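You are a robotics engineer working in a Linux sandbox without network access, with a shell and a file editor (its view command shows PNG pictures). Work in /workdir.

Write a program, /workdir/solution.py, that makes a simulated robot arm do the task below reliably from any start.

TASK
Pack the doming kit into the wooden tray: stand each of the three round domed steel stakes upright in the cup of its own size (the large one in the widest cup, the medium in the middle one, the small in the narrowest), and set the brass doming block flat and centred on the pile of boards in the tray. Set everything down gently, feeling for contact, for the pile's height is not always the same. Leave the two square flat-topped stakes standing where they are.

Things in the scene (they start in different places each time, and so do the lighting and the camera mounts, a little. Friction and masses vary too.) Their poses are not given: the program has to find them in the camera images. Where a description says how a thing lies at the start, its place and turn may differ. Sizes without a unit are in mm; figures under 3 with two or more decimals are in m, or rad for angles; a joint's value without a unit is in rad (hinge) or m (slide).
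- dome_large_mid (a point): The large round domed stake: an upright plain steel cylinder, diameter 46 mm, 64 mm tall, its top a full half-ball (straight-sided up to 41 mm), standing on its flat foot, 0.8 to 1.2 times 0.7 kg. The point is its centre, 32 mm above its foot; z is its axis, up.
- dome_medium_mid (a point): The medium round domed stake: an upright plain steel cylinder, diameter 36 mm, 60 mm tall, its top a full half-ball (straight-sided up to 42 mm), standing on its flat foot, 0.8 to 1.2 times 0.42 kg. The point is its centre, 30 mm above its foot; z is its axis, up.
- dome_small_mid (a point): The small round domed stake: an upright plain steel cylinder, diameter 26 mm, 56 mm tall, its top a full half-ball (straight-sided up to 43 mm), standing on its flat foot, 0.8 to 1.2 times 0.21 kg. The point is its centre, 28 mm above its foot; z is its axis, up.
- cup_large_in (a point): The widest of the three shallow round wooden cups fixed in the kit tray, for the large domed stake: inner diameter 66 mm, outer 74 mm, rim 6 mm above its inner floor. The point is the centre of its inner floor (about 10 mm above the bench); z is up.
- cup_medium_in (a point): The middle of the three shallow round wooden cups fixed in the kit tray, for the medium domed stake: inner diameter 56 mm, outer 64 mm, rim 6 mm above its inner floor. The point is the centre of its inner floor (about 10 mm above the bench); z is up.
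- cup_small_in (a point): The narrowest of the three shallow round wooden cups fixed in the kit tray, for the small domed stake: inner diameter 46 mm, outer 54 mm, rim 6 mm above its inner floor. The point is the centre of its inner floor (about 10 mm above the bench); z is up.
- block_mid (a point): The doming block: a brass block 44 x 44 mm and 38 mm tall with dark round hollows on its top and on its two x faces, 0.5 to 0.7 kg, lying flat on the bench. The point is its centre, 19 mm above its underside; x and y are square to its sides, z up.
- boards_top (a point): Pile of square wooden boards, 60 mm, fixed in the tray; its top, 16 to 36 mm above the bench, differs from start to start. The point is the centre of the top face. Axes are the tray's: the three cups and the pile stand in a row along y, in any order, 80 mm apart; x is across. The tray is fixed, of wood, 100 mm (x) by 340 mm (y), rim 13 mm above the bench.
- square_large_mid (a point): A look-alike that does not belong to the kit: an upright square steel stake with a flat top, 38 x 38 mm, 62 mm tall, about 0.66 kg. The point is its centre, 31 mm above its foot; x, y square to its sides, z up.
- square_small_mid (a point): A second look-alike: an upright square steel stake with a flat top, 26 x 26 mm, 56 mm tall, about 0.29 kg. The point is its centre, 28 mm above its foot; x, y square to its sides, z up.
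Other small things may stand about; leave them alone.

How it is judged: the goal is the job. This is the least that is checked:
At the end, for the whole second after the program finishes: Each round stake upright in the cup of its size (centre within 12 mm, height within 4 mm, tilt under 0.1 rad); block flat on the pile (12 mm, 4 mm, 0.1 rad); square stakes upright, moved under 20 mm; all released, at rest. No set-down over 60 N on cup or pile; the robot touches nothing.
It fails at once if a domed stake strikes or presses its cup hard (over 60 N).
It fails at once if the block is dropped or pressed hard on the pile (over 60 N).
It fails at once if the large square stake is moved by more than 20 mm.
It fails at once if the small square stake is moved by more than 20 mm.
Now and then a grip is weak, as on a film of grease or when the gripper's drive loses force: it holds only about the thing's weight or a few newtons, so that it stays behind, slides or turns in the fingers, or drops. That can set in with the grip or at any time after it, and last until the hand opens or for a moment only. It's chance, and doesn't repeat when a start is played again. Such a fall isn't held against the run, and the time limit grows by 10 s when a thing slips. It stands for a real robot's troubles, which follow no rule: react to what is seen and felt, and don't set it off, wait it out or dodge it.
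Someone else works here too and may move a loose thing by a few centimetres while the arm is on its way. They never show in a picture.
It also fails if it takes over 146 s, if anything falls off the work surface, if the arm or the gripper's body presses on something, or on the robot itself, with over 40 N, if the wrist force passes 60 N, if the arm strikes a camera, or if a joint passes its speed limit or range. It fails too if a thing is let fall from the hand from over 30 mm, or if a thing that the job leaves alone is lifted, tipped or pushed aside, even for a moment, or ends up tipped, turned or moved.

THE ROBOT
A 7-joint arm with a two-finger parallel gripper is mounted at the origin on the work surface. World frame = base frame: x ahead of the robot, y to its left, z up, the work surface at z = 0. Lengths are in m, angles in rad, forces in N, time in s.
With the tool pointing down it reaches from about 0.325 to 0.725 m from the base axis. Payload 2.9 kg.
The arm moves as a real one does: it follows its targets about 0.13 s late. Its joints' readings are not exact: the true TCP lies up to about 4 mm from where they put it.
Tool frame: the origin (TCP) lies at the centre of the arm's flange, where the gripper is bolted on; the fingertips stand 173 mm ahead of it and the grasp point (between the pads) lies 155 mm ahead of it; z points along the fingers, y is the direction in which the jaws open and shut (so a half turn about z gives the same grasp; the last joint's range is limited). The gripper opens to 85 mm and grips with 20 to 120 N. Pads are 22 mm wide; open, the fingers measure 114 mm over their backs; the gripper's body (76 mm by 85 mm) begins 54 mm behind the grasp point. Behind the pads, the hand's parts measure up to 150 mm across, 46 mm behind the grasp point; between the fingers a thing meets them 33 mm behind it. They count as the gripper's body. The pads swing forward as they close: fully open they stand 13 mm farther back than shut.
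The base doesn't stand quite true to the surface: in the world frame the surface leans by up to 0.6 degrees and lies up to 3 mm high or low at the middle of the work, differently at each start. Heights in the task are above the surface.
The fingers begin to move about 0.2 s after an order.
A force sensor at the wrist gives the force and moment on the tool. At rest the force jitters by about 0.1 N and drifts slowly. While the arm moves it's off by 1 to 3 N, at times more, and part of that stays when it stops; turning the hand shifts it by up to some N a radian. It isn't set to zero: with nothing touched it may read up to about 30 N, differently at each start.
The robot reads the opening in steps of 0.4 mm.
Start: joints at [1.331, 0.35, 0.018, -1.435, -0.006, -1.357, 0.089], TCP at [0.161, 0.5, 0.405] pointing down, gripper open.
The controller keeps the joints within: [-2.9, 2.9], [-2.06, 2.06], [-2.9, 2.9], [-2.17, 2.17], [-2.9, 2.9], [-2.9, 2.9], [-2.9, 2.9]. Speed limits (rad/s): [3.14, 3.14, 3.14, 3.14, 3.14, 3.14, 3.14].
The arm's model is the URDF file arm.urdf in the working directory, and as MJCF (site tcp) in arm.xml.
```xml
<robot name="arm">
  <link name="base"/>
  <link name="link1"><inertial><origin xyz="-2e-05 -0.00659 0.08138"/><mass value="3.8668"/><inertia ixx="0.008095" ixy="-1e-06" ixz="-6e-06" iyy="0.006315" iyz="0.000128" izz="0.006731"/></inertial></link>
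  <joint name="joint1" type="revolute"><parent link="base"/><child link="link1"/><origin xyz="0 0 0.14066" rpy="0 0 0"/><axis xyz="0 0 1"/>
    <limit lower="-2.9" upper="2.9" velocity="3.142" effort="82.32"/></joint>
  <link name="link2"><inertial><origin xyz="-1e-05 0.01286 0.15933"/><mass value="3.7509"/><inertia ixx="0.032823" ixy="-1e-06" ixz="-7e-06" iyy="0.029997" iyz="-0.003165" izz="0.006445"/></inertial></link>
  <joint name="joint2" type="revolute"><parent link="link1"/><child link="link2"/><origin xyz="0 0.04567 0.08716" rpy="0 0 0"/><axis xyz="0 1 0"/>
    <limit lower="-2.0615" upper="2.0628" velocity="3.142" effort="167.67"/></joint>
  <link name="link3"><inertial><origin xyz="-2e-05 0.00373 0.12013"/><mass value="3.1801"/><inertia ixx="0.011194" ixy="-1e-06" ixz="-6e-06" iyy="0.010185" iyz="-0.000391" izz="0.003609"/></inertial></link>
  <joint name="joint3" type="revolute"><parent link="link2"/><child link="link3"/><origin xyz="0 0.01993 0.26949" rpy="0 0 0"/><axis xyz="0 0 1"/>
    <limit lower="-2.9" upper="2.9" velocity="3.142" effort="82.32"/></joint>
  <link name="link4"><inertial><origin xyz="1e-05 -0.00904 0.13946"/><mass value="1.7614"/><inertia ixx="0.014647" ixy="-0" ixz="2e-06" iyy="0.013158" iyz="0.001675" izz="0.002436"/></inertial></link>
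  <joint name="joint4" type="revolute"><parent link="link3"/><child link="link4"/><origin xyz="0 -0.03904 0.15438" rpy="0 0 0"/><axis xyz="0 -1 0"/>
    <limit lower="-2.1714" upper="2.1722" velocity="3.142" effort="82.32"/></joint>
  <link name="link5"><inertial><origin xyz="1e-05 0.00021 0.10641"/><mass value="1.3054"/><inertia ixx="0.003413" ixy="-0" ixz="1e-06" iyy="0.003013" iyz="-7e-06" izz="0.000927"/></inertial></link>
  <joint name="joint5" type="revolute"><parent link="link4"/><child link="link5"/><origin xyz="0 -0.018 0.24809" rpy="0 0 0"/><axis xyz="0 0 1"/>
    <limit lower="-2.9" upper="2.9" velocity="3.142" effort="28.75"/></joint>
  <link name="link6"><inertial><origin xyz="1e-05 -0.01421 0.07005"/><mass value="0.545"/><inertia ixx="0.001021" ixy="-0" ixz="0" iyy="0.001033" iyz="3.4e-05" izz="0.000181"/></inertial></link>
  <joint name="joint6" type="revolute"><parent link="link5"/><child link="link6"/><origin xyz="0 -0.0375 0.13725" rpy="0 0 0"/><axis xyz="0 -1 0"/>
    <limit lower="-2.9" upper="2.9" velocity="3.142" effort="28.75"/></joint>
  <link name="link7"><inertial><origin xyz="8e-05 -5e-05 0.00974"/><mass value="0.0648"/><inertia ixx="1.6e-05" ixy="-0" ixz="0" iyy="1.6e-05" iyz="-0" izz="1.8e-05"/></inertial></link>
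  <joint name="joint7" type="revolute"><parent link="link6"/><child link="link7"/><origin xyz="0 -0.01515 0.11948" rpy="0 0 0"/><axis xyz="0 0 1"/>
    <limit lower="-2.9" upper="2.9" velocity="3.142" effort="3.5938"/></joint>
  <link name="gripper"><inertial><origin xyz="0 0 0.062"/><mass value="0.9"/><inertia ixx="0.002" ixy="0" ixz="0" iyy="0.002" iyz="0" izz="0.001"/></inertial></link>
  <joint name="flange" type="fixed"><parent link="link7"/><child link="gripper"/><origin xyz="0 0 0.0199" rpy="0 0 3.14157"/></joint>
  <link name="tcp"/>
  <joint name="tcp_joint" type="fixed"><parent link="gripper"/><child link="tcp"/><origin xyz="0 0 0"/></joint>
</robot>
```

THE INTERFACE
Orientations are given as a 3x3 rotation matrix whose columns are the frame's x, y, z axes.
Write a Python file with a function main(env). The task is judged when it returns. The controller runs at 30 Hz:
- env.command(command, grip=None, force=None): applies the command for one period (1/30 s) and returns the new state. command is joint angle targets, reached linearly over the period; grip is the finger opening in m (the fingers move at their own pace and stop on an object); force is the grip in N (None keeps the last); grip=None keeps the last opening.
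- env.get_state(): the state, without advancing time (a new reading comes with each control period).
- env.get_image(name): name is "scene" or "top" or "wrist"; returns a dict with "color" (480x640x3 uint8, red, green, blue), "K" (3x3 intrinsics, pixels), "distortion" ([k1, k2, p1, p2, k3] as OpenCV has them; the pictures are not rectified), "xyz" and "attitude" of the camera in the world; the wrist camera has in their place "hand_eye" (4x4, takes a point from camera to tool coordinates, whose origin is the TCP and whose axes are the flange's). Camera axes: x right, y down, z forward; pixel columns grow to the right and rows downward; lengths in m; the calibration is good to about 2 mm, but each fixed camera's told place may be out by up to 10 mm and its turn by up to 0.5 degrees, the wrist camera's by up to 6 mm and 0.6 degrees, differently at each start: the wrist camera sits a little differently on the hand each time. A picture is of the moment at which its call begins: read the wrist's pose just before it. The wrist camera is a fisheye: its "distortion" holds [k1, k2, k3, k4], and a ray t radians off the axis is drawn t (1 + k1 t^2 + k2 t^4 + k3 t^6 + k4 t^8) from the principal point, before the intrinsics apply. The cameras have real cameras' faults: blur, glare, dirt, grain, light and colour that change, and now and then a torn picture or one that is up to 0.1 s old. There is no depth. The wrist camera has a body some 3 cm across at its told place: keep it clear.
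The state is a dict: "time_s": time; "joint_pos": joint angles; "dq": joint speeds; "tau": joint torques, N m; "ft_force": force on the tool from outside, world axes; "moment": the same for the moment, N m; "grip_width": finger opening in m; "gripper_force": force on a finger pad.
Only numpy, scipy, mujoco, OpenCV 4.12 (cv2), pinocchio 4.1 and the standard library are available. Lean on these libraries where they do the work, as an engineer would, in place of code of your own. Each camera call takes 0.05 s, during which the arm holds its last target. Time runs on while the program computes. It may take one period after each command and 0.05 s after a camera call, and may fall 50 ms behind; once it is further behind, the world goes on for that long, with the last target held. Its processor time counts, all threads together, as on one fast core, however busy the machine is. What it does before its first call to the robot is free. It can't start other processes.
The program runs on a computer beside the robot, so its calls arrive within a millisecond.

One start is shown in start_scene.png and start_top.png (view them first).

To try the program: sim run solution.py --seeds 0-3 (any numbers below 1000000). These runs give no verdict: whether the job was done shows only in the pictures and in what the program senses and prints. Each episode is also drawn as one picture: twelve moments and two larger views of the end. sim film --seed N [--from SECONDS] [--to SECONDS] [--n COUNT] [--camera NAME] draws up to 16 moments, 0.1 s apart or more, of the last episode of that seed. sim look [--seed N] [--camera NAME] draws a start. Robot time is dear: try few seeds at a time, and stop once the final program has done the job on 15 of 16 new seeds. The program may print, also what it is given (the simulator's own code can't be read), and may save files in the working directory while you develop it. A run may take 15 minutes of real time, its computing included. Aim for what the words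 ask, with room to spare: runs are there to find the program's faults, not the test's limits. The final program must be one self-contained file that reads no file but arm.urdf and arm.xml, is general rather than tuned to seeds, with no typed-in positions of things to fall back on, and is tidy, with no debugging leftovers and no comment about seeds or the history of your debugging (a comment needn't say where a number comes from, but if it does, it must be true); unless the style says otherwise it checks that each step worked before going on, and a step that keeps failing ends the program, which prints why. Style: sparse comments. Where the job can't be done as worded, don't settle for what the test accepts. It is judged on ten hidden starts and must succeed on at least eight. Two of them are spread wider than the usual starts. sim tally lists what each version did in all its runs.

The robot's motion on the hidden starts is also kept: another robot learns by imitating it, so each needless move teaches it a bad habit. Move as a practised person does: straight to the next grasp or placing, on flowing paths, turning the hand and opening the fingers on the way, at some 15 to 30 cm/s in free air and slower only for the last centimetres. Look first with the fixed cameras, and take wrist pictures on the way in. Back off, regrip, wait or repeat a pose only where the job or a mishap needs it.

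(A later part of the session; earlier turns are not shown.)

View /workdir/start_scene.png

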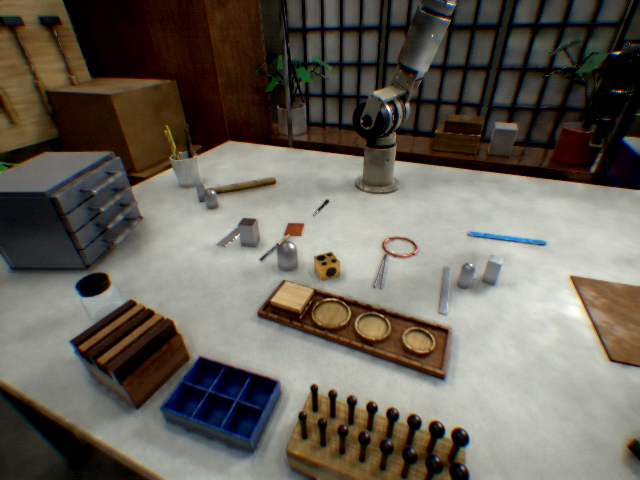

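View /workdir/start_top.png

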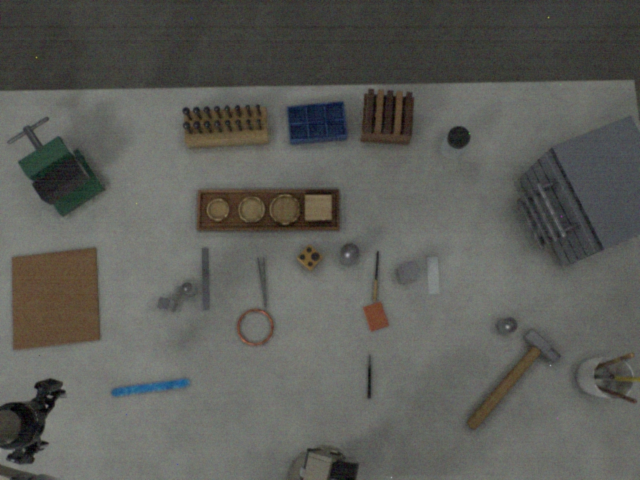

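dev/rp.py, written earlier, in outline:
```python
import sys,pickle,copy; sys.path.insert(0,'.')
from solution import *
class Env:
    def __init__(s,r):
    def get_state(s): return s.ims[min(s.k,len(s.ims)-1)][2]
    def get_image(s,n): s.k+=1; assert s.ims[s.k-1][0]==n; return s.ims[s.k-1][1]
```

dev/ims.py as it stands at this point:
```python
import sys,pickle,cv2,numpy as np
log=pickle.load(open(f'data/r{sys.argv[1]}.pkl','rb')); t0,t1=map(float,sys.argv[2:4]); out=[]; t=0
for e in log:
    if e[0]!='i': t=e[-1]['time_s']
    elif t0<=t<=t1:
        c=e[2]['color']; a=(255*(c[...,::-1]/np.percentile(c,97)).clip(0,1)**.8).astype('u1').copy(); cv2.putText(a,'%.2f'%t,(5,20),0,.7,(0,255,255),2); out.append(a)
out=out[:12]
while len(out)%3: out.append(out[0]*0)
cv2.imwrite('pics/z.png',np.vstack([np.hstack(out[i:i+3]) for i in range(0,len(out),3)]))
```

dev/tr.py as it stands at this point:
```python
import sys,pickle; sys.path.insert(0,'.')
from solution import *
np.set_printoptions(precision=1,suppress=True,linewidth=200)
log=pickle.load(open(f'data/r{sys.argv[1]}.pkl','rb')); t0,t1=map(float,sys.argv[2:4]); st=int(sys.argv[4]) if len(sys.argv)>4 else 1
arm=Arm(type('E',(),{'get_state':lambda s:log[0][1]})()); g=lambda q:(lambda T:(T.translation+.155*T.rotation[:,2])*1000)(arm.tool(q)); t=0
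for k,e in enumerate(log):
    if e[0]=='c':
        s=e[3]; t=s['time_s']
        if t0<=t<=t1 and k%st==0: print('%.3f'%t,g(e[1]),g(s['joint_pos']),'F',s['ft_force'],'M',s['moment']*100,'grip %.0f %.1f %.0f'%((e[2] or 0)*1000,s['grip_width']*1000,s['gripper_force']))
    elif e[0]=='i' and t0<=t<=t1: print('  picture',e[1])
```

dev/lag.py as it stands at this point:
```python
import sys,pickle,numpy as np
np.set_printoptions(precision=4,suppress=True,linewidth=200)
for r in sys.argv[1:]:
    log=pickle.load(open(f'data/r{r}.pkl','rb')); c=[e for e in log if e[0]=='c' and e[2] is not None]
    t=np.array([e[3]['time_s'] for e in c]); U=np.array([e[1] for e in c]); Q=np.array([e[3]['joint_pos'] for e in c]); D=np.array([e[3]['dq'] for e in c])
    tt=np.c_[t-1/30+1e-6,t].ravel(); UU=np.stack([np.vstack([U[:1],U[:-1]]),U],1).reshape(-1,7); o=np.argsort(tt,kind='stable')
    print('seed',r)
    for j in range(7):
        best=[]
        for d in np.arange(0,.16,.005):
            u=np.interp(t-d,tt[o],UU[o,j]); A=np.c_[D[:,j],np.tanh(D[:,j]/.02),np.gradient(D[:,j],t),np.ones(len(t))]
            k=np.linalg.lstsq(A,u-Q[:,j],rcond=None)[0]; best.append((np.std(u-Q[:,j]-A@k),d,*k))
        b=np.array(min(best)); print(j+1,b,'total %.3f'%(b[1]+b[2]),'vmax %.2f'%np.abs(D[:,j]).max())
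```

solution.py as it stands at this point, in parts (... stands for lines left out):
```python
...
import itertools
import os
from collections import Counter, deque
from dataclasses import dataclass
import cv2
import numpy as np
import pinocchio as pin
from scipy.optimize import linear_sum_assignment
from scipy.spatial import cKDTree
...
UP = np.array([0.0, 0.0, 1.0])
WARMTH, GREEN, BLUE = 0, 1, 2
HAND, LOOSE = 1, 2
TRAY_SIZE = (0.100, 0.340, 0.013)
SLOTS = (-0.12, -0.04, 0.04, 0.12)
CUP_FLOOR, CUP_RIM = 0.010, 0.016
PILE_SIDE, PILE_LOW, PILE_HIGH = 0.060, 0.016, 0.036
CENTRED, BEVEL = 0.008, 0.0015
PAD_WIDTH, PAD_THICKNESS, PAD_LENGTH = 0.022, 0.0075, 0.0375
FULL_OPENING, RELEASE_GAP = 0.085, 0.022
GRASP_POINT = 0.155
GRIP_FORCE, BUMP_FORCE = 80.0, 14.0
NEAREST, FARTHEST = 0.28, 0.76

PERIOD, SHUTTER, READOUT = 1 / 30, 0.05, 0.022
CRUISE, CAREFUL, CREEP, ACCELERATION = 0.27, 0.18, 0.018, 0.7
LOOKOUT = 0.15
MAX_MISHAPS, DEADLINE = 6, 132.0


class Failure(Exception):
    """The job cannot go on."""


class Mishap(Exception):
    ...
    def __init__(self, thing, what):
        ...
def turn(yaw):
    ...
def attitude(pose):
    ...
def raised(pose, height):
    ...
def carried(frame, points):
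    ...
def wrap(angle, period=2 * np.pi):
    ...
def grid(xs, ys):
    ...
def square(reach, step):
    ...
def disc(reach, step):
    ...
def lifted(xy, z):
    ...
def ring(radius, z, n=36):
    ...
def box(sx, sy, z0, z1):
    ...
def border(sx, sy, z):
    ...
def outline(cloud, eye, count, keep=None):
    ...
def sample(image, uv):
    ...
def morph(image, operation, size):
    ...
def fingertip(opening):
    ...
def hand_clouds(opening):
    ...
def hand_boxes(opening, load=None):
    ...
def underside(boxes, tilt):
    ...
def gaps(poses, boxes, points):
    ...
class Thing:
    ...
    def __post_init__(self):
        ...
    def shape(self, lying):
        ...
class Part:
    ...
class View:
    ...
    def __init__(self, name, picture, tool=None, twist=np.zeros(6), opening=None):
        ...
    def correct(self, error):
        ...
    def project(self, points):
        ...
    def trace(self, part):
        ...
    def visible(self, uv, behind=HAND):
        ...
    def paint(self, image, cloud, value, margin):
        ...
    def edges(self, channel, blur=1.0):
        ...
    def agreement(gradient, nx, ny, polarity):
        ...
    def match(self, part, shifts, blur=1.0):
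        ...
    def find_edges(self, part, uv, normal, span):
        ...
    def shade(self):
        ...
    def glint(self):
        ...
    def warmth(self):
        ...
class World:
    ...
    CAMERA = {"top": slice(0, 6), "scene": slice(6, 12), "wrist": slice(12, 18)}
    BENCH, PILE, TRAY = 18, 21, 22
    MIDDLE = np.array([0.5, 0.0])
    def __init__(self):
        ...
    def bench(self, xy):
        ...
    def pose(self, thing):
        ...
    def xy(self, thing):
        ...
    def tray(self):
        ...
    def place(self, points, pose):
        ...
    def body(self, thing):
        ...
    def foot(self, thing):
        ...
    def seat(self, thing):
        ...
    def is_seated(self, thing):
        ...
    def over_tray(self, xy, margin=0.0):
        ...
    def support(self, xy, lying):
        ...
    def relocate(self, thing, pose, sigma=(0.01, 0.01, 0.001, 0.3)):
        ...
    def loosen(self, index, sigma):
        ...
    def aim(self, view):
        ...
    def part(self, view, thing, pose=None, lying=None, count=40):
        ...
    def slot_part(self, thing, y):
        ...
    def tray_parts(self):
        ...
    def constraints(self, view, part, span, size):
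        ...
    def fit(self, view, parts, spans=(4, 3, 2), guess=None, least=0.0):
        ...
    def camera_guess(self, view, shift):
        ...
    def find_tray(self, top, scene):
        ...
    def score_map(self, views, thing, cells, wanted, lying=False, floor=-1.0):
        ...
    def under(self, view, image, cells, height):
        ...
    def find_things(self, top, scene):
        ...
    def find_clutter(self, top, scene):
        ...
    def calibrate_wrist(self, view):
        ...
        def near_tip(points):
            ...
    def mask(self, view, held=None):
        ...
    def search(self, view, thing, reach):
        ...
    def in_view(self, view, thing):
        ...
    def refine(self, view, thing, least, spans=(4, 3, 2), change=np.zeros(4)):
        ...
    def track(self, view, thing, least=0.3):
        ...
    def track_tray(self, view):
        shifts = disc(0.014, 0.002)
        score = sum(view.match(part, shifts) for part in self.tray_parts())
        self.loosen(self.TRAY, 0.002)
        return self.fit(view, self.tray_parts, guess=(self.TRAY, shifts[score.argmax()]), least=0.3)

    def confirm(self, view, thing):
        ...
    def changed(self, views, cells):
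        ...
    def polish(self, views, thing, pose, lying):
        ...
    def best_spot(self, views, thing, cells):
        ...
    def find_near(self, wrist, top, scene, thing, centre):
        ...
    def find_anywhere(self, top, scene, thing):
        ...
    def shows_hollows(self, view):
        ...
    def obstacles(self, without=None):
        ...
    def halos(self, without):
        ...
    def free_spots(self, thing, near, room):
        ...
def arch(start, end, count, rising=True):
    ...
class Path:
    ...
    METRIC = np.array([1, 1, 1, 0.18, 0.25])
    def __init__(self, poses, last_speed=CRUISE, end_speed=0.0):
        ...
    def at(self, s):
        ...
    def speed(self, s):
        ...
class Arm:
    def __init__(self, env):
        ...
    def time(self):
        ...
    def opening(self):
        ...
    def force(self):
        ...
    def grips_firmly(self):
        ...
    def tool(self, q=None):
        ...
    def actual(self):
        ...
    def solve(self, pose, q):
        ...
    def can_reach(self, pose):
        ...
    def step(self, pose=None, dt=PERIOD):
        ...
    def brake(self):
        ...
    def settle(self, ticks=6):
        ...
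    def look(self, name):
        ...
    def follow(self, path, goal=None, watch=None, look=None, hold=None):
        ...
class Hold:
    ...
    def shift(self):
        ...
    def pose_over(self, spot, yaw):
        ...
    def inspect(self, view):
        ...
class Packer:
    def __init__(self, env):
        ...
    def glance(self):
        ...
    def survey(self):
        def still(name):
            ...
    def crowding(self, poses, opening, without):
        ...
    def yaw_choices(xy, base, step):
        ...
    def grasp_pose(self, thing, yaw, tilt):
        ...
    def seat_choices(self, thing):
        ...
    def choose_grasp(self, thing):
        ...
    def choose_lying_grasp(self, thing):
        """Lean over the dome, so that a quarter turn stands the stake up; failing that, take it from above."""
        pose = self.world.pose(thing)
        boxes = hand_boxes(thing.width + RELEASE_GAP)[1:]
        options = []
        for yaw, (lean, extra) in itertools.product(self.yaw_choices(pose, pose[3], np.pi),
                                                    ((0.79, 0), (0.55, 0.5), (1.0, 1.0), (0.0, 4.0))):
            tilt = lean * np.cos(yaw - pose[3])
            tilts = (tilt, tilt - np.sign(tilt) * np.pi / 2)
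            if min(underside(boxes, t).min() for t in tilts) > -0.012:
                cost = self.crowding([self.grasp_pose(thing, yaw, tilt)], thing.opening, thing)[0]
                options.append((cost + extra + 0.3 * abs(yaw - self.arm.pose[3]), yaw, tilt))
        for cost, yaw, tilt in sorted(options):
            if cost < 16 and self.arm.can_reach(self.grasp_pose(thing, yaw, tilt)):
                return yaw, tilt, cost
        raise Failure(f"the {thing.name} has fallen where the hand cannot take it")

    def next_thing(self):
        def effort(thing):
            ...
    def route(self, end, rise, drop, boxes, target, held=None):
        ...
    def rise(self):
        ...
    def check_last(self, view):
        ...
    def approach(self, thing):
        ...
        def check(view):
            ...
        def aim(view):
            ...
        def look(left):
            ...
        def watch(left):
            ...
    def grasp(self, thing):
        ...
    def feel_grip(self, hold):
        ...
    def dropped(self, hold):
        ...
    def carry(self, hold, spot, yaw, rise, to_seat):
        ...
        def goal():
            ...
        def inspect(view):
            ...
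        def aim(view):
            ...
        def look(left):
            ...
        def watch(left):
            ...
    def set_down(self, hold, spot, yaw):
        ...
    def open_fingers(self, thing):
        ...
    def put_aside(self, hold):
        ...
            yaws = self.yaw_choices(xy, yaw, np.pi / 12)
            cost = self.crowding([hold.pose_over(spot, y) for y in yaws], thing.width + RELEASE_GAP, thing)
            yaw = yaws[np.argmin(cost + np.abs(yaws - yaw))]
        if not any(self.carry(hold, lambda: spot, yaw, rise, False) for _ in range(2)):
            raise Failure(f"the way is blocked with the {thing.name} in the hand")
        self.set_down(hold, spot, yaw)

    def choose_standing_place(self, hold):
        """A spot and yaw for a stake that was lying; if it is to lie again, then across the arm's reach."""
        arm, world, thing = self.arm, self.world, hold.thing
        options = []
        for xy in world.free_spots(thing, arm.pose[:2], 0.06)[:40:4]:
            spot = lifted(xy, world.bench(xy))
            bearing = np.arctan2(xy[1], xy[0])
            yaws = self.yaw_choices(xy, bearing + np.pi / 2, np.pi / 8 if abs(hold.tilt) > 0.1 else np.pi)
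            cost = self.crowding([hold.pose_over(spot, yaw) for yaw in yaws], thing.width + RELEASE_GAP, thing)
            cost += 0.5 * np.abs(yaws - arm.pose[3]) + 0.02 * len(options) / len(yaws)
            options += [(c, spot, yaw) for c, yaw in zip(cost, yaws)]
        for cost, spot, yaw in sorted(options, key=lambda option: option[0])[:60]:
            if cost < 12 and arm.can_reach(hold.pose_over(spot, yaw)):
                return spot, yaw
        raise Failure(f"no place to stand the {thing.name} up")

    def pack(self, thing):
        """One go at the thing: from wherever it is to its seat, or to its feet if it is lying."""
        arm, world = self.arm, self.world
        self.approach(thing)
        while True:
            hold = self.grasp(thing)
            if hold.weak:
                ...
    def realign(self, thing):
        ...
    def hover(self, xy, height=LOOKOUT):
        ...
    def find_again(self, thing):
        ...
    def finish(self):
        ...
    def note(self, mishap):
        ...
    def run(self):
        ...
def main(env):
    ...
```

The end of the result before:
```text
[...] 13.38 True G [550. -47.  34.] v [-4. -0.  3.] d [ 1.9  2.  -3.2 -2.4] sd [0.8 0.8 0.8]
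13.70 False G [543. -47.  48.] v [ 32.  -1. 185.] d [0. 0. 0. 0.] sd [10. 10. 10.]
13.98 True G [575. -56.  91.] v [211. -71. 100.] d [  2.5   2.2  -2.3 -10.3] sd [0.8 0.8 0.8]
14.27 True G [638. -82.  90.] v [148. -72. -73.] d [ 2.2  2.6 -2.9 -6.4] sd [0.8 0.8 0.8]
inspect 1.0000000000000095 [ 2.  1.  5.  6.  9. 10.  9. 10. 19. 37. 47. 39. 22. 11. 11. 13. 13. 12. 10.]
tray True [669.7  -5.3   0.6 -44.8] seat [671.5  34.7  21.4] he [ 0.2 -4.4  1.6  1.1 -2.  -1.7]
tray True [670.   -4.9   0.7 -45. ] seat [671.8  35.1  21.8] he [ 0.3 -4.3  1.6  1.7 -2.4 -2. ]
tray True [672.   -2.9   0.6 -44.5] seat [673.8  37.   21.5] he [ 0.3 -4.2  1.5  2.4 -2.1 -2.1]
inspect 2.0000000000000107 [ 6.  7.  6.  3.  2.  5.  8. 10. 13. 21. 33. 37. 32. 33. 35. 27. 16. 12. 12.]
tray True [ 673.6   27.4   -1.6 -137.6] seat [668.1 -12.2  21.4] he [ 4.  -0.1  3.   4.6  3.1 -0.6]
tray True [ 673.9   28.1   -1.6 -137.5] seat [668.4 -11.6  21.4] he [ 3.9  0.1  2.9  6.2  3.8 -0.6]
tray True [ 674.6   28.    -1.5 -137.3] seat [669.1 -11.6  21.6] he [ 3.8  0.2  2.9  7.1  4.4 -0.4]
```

```bash
cd /workdir && cat > dev/tt.py <<'E'
import sys,pickle,copy,time; sys.path.insert(0,'dev')
from rp import *
# compare tray estimate at the end of each carry with the estimate from the slow picture(s) after release
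def variant(kind):
    def tt(self,view):
        shifts = disc(0.014, 0.002)
        score = sum(view.match(part, shifts) for part in self.tray_parts())
        self.loosen(self.TRAY, kind[0])
        return self.fit(view, self.tray_parts, kind[1], guess=(self.TRAY, shifts[score.argmax()]), least=kind[2])
    return tt
K=[(.002,(4,3,2),.3),(.002,(7,5,3,2),.3),(.001,(4,3,2),.3),(.001,(7,5,3,2),.3),(.001,(7,5,3,2),.45)]
E=[]
for r in (2,3,4,7,8,9,14,15,16,17):
    env=Env(r); p=Packer(env); p.survey(); w0=p.world; seq=[]
    for v,st in views(env,p.arm):
        if v.name!='wrist': continue
        G=v.tool.translation+.155*v.tool.rotation[:,2]; w0.mask(v)
        if st['gripper_force']>20:
            v.paint(v.hidden,carried(v.tool,box(.05,.05,.13,.195)),1,3)
            if w0.over_tray(G[:2],.12): seq.append(v)
            else: seq=[]
        elif seq and w0.over_tray(G[:2],-.02):
            res=[]
            for k in K:
                w=copy.deepcopy(w0); w.loosen(22,.003)
                for u in seq[-4:]: variant(k)(w,w.aim(u))
                a=w.tray[:2].copy(); v.paint(v.hidden,carried(v.tool,box(.05,.05,.14,.23)),1,3); w.loosen(22,.005)
                ok=variant((.002,(7,5,3,2),.3))(w,w.aim(v)); res.append(np.linalg.norm(a-w.tray[:2])*1000 if ok else np.nan)
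            print(r,'%.1f'%st['time_s'],len(seq),np.array(res)); E.append(res); seq=[]
        else: seq=[]
print(np.sqrt(np.nanmean(np.square(E),0)).round(2).tolist(),np.nanmax(E,0))
E
OMP_NUM_THREADS=1 python dev/tt.py
```

```text
2 13.3 3 [1.5 1.5 1.4 1.4 1.4]
2 24.4 3 [0.2 0.1 0.1 0.1 0.1]
3 8.0 3 [2.5 2.2 2.1 2.  2.5]
3 25.4 3 [0.5 0.5 0.6 0.6 0.6]
4 7.3 3 [0.2 0.1 0.1 0.2 0.2]
4 24.2 3 [0.5 0.5 0.4 0.4 1.5]
8 7.3 3 [1.  0.8 1.5 1.  1. ]
8 12.2 5 [0.6 0.4 0.7 0.3 0.3]
8 18.7 5 [0.8 1.1 1.1 1.3 1.3]
8 27.1 3 [0.7 0.7 1.2 1.2 1.2]
9 7.1 5 [0.3 0.4 0.2 0.2 0.2]
9 13.2 3 [0.9 0.4 0.6 0.5 0.5]
9 22.6 4 [1.1 1.3 0.7 1.2 1.3]
9 29.8 3 [0.1 0.2 0.2 0.2 0.2]
14 7.4 5 [0.1 0.1 0.1 0.1 0.1]
14 43.7 5 [0.1 0.2 0.2 0.1 0.8]
14 49.0 4 [9.3 5.2 9.3 5.5 9.3]
14 55.5 3 [0.4 0.5 0.3 0.3 0.5]
15 7.5 3 [0.4 0.4 0.4 0.5 0.5]
15 16.0 4 [0.7 0.7 0.1 0.1 1. ]
15 41.3 5 [0.5 0.5 0.6 0.6 0.3]
15 48.5 3 [0.3 0.2 0.4 0.3 0.3]
16 8.2 3 [3.1 1.7 2.1 1.7 1.7]
16 42.9 5 [0.7 0.6 0.5 0.2 0.5]
16 48.7 3 [0.2 0.3 0.5 0.9 0.9]
16 60.4 3 [0.4 0.5 0.3 0.4 0.4]
17 7.9 5 [0.1 0.1 0.6 0.6 0.8]
17 38.1 3 [0.8 1.1 0.9 1.3 0.9]
17 43.3 3 [0.2 0.2 0.3 0.4 0.4]
17 51.5 3 [0.3 0.4 0.4 0.4 0.3]
[1.94, 1.22, 1.89, 1.28, 1.93] [9.3 5.2 9.3 5.5 9.3]
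```

```bash
cd /workdir && python dev/ims.py 14 46.5 49.2; python dev/tr.py 14 46.3 49 4 | cut -c1-60
```

View /workdir/pics/z.png

```text
  picture wrist
46.442 [ 575.6 -240.3   43.7] [ 575.9 -240.4   33.6] F [12. 
46.575 [ 575.6 -240.3   64.3] [ 570.  -238.1   38.1] F [ 9.2
  picture wrist
46.792 [ 595.  -223.2   92.9] [ 577.  -238.7   74.1] F [11. 
46.925 [ 626.4 -195.4   99.9] [ 595.9 -223.8   93.3] F [10.8
  picture wrist
47.008 [ 638.7 -186.    98.9] [ 615.  -209.3  100.6] F [16.1
47.142 [ 661.5 -168.2   90.4] [ 641.  -183.7  100.9] F [11.5
  picture wrist
47.358 [ 672.4 -160.3   64.8] [ 669.2 -158.6   83.5] F [11.6
47.492 [ 672.6 -160.6   54.8] [ 672.6 -157.4   65.9] F [12.5
47.625 [ 672.7 -160.7   52.3] [ 673.7 -161.4   57.4] F [12. 
47.758 [ 672.7 -160.7   49.9] [ 673.5 -164.9   54.2] F [11.4
47.892 [ 672.7 -160.7   47.5] [ 672.5 -166.3   51. ] F [11.5
48.025 [ 672.7 -160.7   45.1] [ 672.9 -162.2   47.8] F [11.9
48.158 [ 672.7 -160.7   42.7] [ 673.2 -159.9   45.1] F [11.8
48.292 [ 672.7 -160.7   40.3] [ 673.3 -159.2   43.6] F [11.6
48.425 [ 672.7 -160.7   43.6] [ 673.3 -159.1   43.6] F [11.9
48.558 [ 672.7 -160.7   43.6] [ 673.3 -159.1   43.1] F [12.3
48.692 [ 672.7 -160.7   45.9] [ 673.3 -159.3   42.9] F [11.7
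48.825 [ 672.7 -160.7   59.9] [ 671.  -159.4   42.9] F [12. 
48.958 [ 672.7 -160.7   84.7] [ 668.5 -159.8   55.9] F [11.6
  picture wrist
```

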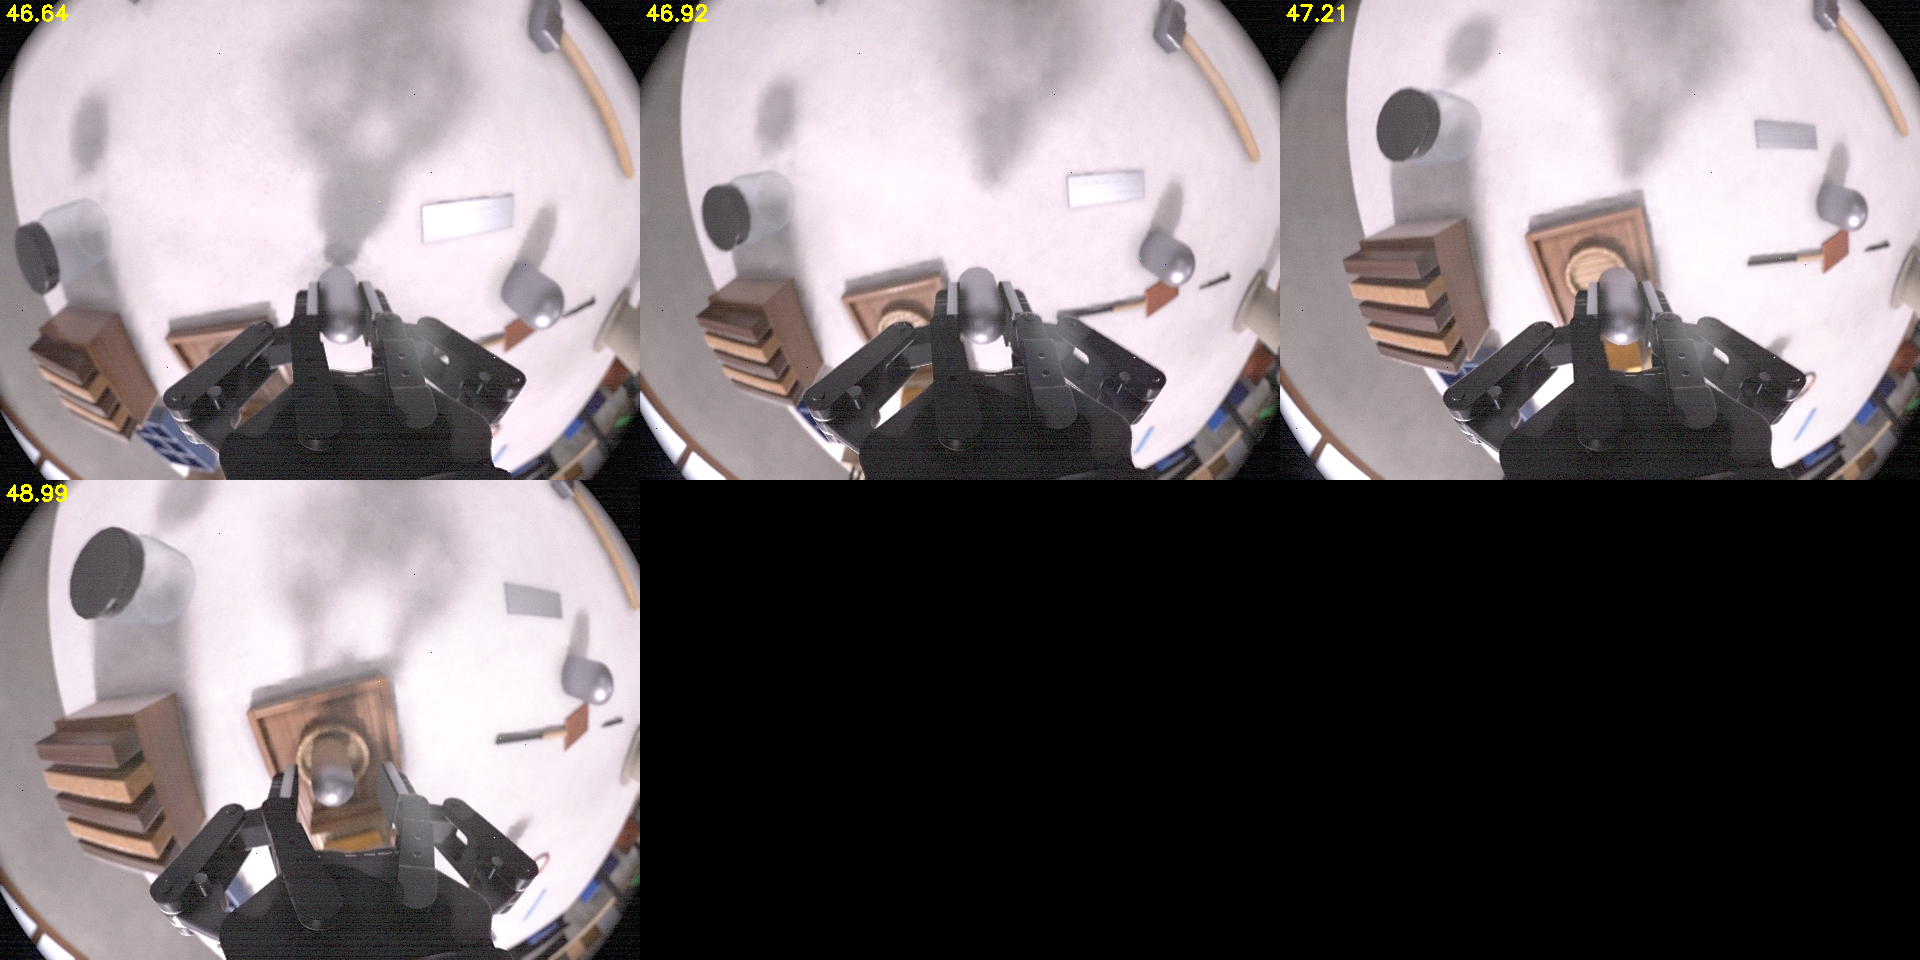

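```bash
cd /workdir && python dev/tr.py 14 26.1 27.5 1 | cut -c1-130; echo; python dev/tr.py 17 31.2 32.2 2 | cut -c1-130
```

```text
26.125 [512.5 -64.7  23.5] [512.7 -64.7  24. ] F [11.8  9.6  1.1] M [-5.3 13.5 14.8] grip 27 33.3 82
26.158 [512.5 -64.7  24.3] [512.7 -64.7  24. ] F [11.7  9.7  4.7] M [-3.2 23.2 13.7] grip 27 33.3 82
26.192 [512.5 -64.7  25.9] [512.7 -64.7  24. ] F [11.5  9.5  2.9] M [-8.  23.5 13.1] grip 27 33.3 82
26.225 [512.5 -64.7  28.2] [512.7 -64.7  24. ] F [11.9  9.6  2.3] M [-5.8 17.3 13.5] grip 27 33.3 82
26.258 [512.5 -64.7  31.3] [512.7 -64.7  24. ] F [11.7  9.6  2.9] M [-7.7 24.7 11.8] grip 27 33.3 82
26.292 [512.5 -64.7  35.2] [512.7 -64.7  24. ] F [12.2  9.2  0.1] M [-10.9  19.   11.6] grip 27 33.3 82
26.325 [512.5 -64.7  39.9] [511.9 -64.5  24.1] F [13.8  9.8 -8.5] M [-4.2  0.1 13.6] grip 27 34.8 28
26.358 [512.5 -64.7  43.9] [510.  -64.6  25.3] F [11.7  9.4 -7.7] M [-8.2 19.2 14.1] grip 27 35.2 15
26.392 [512.5 -64.7  47.3] [508.7 -64.7  28.1] F [11.7  9.6 -7.1] M [-9.2 18.  14.4] grip 27 35.2 12
26.425 [512.5 -64.7  50. ] [508.2 -64.8  31.8] F [11.5  9.2 -6.8] M [-11.7  21.5  13.4] grip 27 35.2 11
26.458 [512.5 -64.7  52. ] [508.4 -64.7  36. ] F [11.   9.5 -5.8] M [-8.2 25.6 14.4] grip 27 35.2 7
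26.492 [512.4 -65.1  53.3] [508.5 -64.5  39.8] F [11.3  9.2 -9.3] M [-10.1  22.7  14. ] grip 27 31.3 70
26.525 [512.3 -66.1  53.8] [508.8 -64.4  43. ] F [ 10.9   9.8 -10.3] M [-8.7 21.4 14. ] grip 27 30.9 78
26.558 [512.1 -67.6  52.4] [509.3 -64.5  45.9] F [11.1  9.3 -9.5] M [-11.3  20.   14.3] grip 27 30.9 78
26.592 [511.9 -69.   49.5] [509.9 -64.6  48.1] F [11.5 10.1 -8.6] M [-6.9 19.7 14.2] grip 27 30.9 78
26.625 [511.9 -69.6  46.1] [510.6 -64.8  49.3] F [11.8  9.7 -8.5] M [-12.4  17.4  14.3] grip 27 30.9 78
26.658 [511.9 -69.6  43.6] [511.4 -65.1  49.3] F [11.6  9.3 -9.8] M [-14.6  14.6  14.2] grip 27 30.9 78
26.692 [511.9 -69.6  41.7] [511.6 -65.1  49. ] F [ 11.4   9.9 -11.2] M [-4.3 21.1 14.3] grip 27 30.9 78
26.725 [511.9 -69.6  40.4] [511.8 -65.5  49.1] F [ 9.7  8.9 -8.4] M [-13.6  36.   14.6] grip 27 30.9 78
26.758 [511.9 -69.6  39.6] [512.6 -66.   48.2] F [10.3  9.1 -9.4] M [-12.7  26.5  14.6] grip 27 30.9 78
26.792 [511.9 -69.6  39. ] [513.7 -66.5  46.8] F [ 11.4   9.3 -10.8] M [-8.8 15.2 14.5] grip 27 30.9 78
26.825 [511.9 -69.6  38.9] [514.6 -67.1  45.7] F [ 11.1   9.1 -10.5] M [-12.5  15.6  14.8] grip 27 30.9 78
26.858 [511.9 -69.6  38.3] [515.3 -67.8  44.6] F [ 11.2   8.9 -10.6] M [-13.   15.8  14.5] grip 27 30.9 78
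26.892 [511.9 -69.6  37.7] [515.6 -68.4  43.7] F [11.7  8.8 -9.9] M [-14.    8.4  14.7] grip 27 30.9 78
26.925 [511.9 -69.6  37.1] [515.2 -69.   42.7] F [11.1  8.9 -9.9] M [-13.8  18.   14.8] grip 27 30.9 78
26.958 [511.9 -69.6  36.5] [514.5 -69.5  41.6] F [ 10.9   9.2 -10.3] M [-11.8  18.8  14.8] grip 27 30.9 78
26.992 [511.9 -69.6  35.9] [513.8 -70.1  40.6] F [ 11.2   9.1 -10.4] M [-12.3  20.2  14.4] grip 27 30.9 78
27.025 [511.9 -69.6  35.3] [513.1 -70.7  39.6] F [ 11.4   9.1 -10.3] M [-12.8  19.8  15. ] grip 27 30.9 78
27.058 [511.9 -69.6  34.7] [512.5 -71.2  38.6] F [ 11.6   8.9 -10.7] M [-12.   19.7  14.4] grip 27 30.9 78
27.092 [511.9 -69.6  34.1] [512.1 -71.8  37.8] F [10.4 11.1  4.3] M [33.1 17.2 14.3] grip 27 30.9 82
27.125 [511.9 -69.6  37.8] [512.4 -72.3  37.8] F [10.9  9.3  0.4] M [ 2.5 43.6 13.8] grip 27 30.9 81
27.158 [511.9 -69.6  37.8] [512.5 -72.4  37.8] F [10.8  8.9  1.5] M [-17.3  42.1  13.7] grip 58 30.9 82
27.192 [511.9 -69.6  37.8] [512.5 -72.4  37.8] F [10.5  8.8  2.5] M [-17.6  51.5  14.6] grip 58 30.9 82
27.225 [511.9 -69.6  37.8] [512.5 -72.4  37.8] F [10.8  9.   1.1] M [-15.3  42.5  14.6] grip 58 30.9 82
27.258 [511.9 -69.6  37.8] [512.5 -72.4  37.8] F [10.7  8.6  1.4] M [-19.5  44.   14.2] grip 58 30.9 82
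27.292 [511.9 -69.6  37.8] [512.5 -72.4  37.8] F [10.8  9.1  1.9] M [-14.8  46.9  14.5] grip 58 30.9 82
27.325 [511.9 -69.6  37.8] [512.5 -72.4  37.8] F [10.8  8.9  1.5] M [-18.7  45.1  14.3] grip 58 30.9 82
27.358 [511.9 -69.6  37.8] [512.5 -72.3  37.3] F [12.4  8.3 -6.9] M [-22.7  18.8  13.9] grip 58 34.5 10
27.392 [511.9 -69.6  37.8] [512.5 -72.2  37.4] F [11.9  9.3 -5.9] M [-9.4 22.1 14.5] grip 58 39.2 0
27.425 [511.9 -69.6  37.8] [512.7 -72.1  37.8] F [12.1  9.3 -4. ] M [-10.8  19.3  14.8] grip 58 44.0 0
27.458 [511.9 -69.6  37.8] [512.8 -72.1  37.3] F [12.6  9.3 -6. ] M [-8.7 19.6 14. ] grip 58 49.1 0
27.492 [511.9 -69.6  38.6] [512.7 -72.1  37.5] F [11.7  9.5 -5.4] M [-9.1 21.7 14.2] grip 58 53.9 0

31.258 [432.  167.3  40.6] [432.1 156.9  43.5] F [ 24.    1.2 -14.3] M [-145.    24.9   60.1] grip 37 43.6 82
31.325 [432.  167.3  39.4] [432.2 160.3  42.3] F [ 23.3   3.4 -13.7] M [-113.8   32.6   55.4] grip 37 43.6 82
31.392 [432.  167.3  38.2] [432.  163.3  41. ] F [ 23.7   3.8 -13.6] M [-119.5   29.3   55.8] grip 37 43.6 82
31.458 [432.  167.3  37. ] [431.5 166.   39.6] F [ 23.7   3.4 -13.7] M [-121.1   29.4   57. ] grip 37 43.6 82
31.525 [432.  167.3  35.8] [430.7 168.8  38.3] F [ 23.5   2.3 -13.7] M [-130.8   27.4   59.4] grip 37 43.6 82
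31.592 [432.  167.3  34.6] [430.3 172.4  37.6] F [ 24.    5.4 -12.8] M [-87.   29.1  41.9] grip 37 43.6 82
31.658 [432.  167.3  33.4] [430.5 172.   36.3] F [ 23.5   3.8 -13.2] M [-110.6   31.7   54.8] grip 37 43.6 82
31.725 [432.  167.3  32.2] [430.9 170.1  35.2] F [22.7  3.4 -9.7] M [-58.2  62.1  63.5] grip 37 43.6 83
31.792 [432.  167.3  31. ] [431.1 169.8  34.9] F [22.3  2.4 -3.1] M [ 10.5 104.2  76.4] grip 37 43.6 83
31.858 [432.  167.3  34.9] [431.1 169.7  34.8] F [22.6  3.8 -2.4] M [ 44.7 107.1  67.3] grip 68 43.6 84
31.925 [432.  167.3  34.9] [431.1 169.7  34.9] F [23.   3.1 -1.9] M [ 30.6 101.7  67.4] grip 68 43.6 83
31.992 [432.  167.3  34.9] [431.2 169.6  34.9] F [22.1  4.7 -3.9] M [ 36.1 102.8  67.3] grip 68 43.6 83
32.058 [432.  167.3  34.9] [431.6 168.8  34.2] F [25.4  2.  -9. ] M [-57.2  49.3  51.6] grip 68 47.1 0
32.125 [432.  167.3  34.9] [432.1 167.7  34.3] F [24.6  3.4 -6.7] M [-35.8  56.5  51.7] grip 68 56.6 0
32.192 [432.  167.3  37.3] [432.1 167.1  34.1] F [24.1  3.2 -6.4] M [-36.7  61.6  58. ] grip 68 66.1 0
```

```bash
cd /workdir && python - <<'E'
s=open('solution.py').read()
def rep(a,b):
    global s
    assert s.count(a)==1,a
    s=s.replace(a,b)
rep("return self.fit(view, self.tray_parts, guess=(self.TRAY, shifts[score.argmax()]), least=0.3)","return self.fit(view, self.tray_parts, (7, 5, 3, 2), (self.TRAY, shifts[score.argmax()]), 0.3)")
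i=s.index("    def choose_standing_place"); j=s.index("    def pack(")
s=s[:i]+'''    def choose_standing_place(self, hold):
        """A spot and yaw for a stake that was lying; if it is to lie again, then where the hand can lean over it."""
        arm, world, thing = self.arm, self.world, hold.thing
        lies_again = abs(hold.tilt) < 0.1
        lean = np.r_[0, 0, 0, 0, lies_again * LEAN * np.sign(hold.cloud[-1, 0] - hold.foot[0])]
        options = []
        for rank, xy in enumerate(world.free_spots(thing, arm.pose[:2], 0.06)[:90:5]):
            spot = lifted(xy, world.bench(xy))
            yaws = self.yaw_choices(xy, np.arctan2(xy[1], xy[0]) + np.pi / 2, np.pi if lies_again else np.pi / 8)
            cost = self.crowding([hold.pose_over(spot, yaw) + lean for yaw in yaws], thing.opening, thing)
            cost += 0.5 * np.abs(yaws - arm.pose[3]) + 0.05 * rank
            options += [(c, spot, yaw) for c, yaw in zip(cost, yaws)]
        for cost, spot, yaw in sorted(options, key=lambda option: option[0])[:90]:
            if cost < 12 and arm.can_reach(hold.pose_over(spot, yaw) + lean):
                return spot, yaw
        raise Failure(f"no place to stand the {thing.name} up")

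'''+s[j:]
rep("((0.79, 0), (0.55","((LEAN, 0), (0.55")
rep("LOOKOUT = 0.15\n","LOOKOUT, LEAN = 0.15, np.pi / 4\n")
open('solution.py','w').write(s)
E
cat > dev/sp.py <<'E'
import sys,pickle; sys.path.insert(0,'.')
from solution import *
rows=[]
for r in sys.argv[2:]:
    log=pickle.load(open(f'data/r{r}.pkl','rb')); arm=Arm(type('E',(),{'get_state':lambda s:log[0][1]})())
    S=[e[3] for e in log if e[0]=='c']; t=np.array([s['time_s'] for s in S]); G=np.array([(lambda T:T.translation+.155*T.rotation[:,2])(arm.tool(s['joint_pos'])) for s in S])
    v=np.linalg.norm(np.gradient(G,t,axis=0),axis=1); im=np.full((250,1800,3),255,'u1'); X=(t-float(sys.argv[1]))*60
    for k in range(0,4): cv2.line(im,(0,240-k*60),(1800,240-k*60),(220,220,220))
    for y,c in ((v*600,(0,0,255)),(G[:,2]*600,(255,0,0)),(np.array([s['grip_width'] for s in S])*600,(0,160,0))): cv2.polylines(im,[np.int32(np.c_[X,240-y])],False,c,1,cv2.LINE_AA)
    rows.append(im)
cv2.imwrite('pics/z.png',np.vstack(rows))
E
python dev/sp.py 0 8 9 17 14
```

View /workdir/pics/z.png

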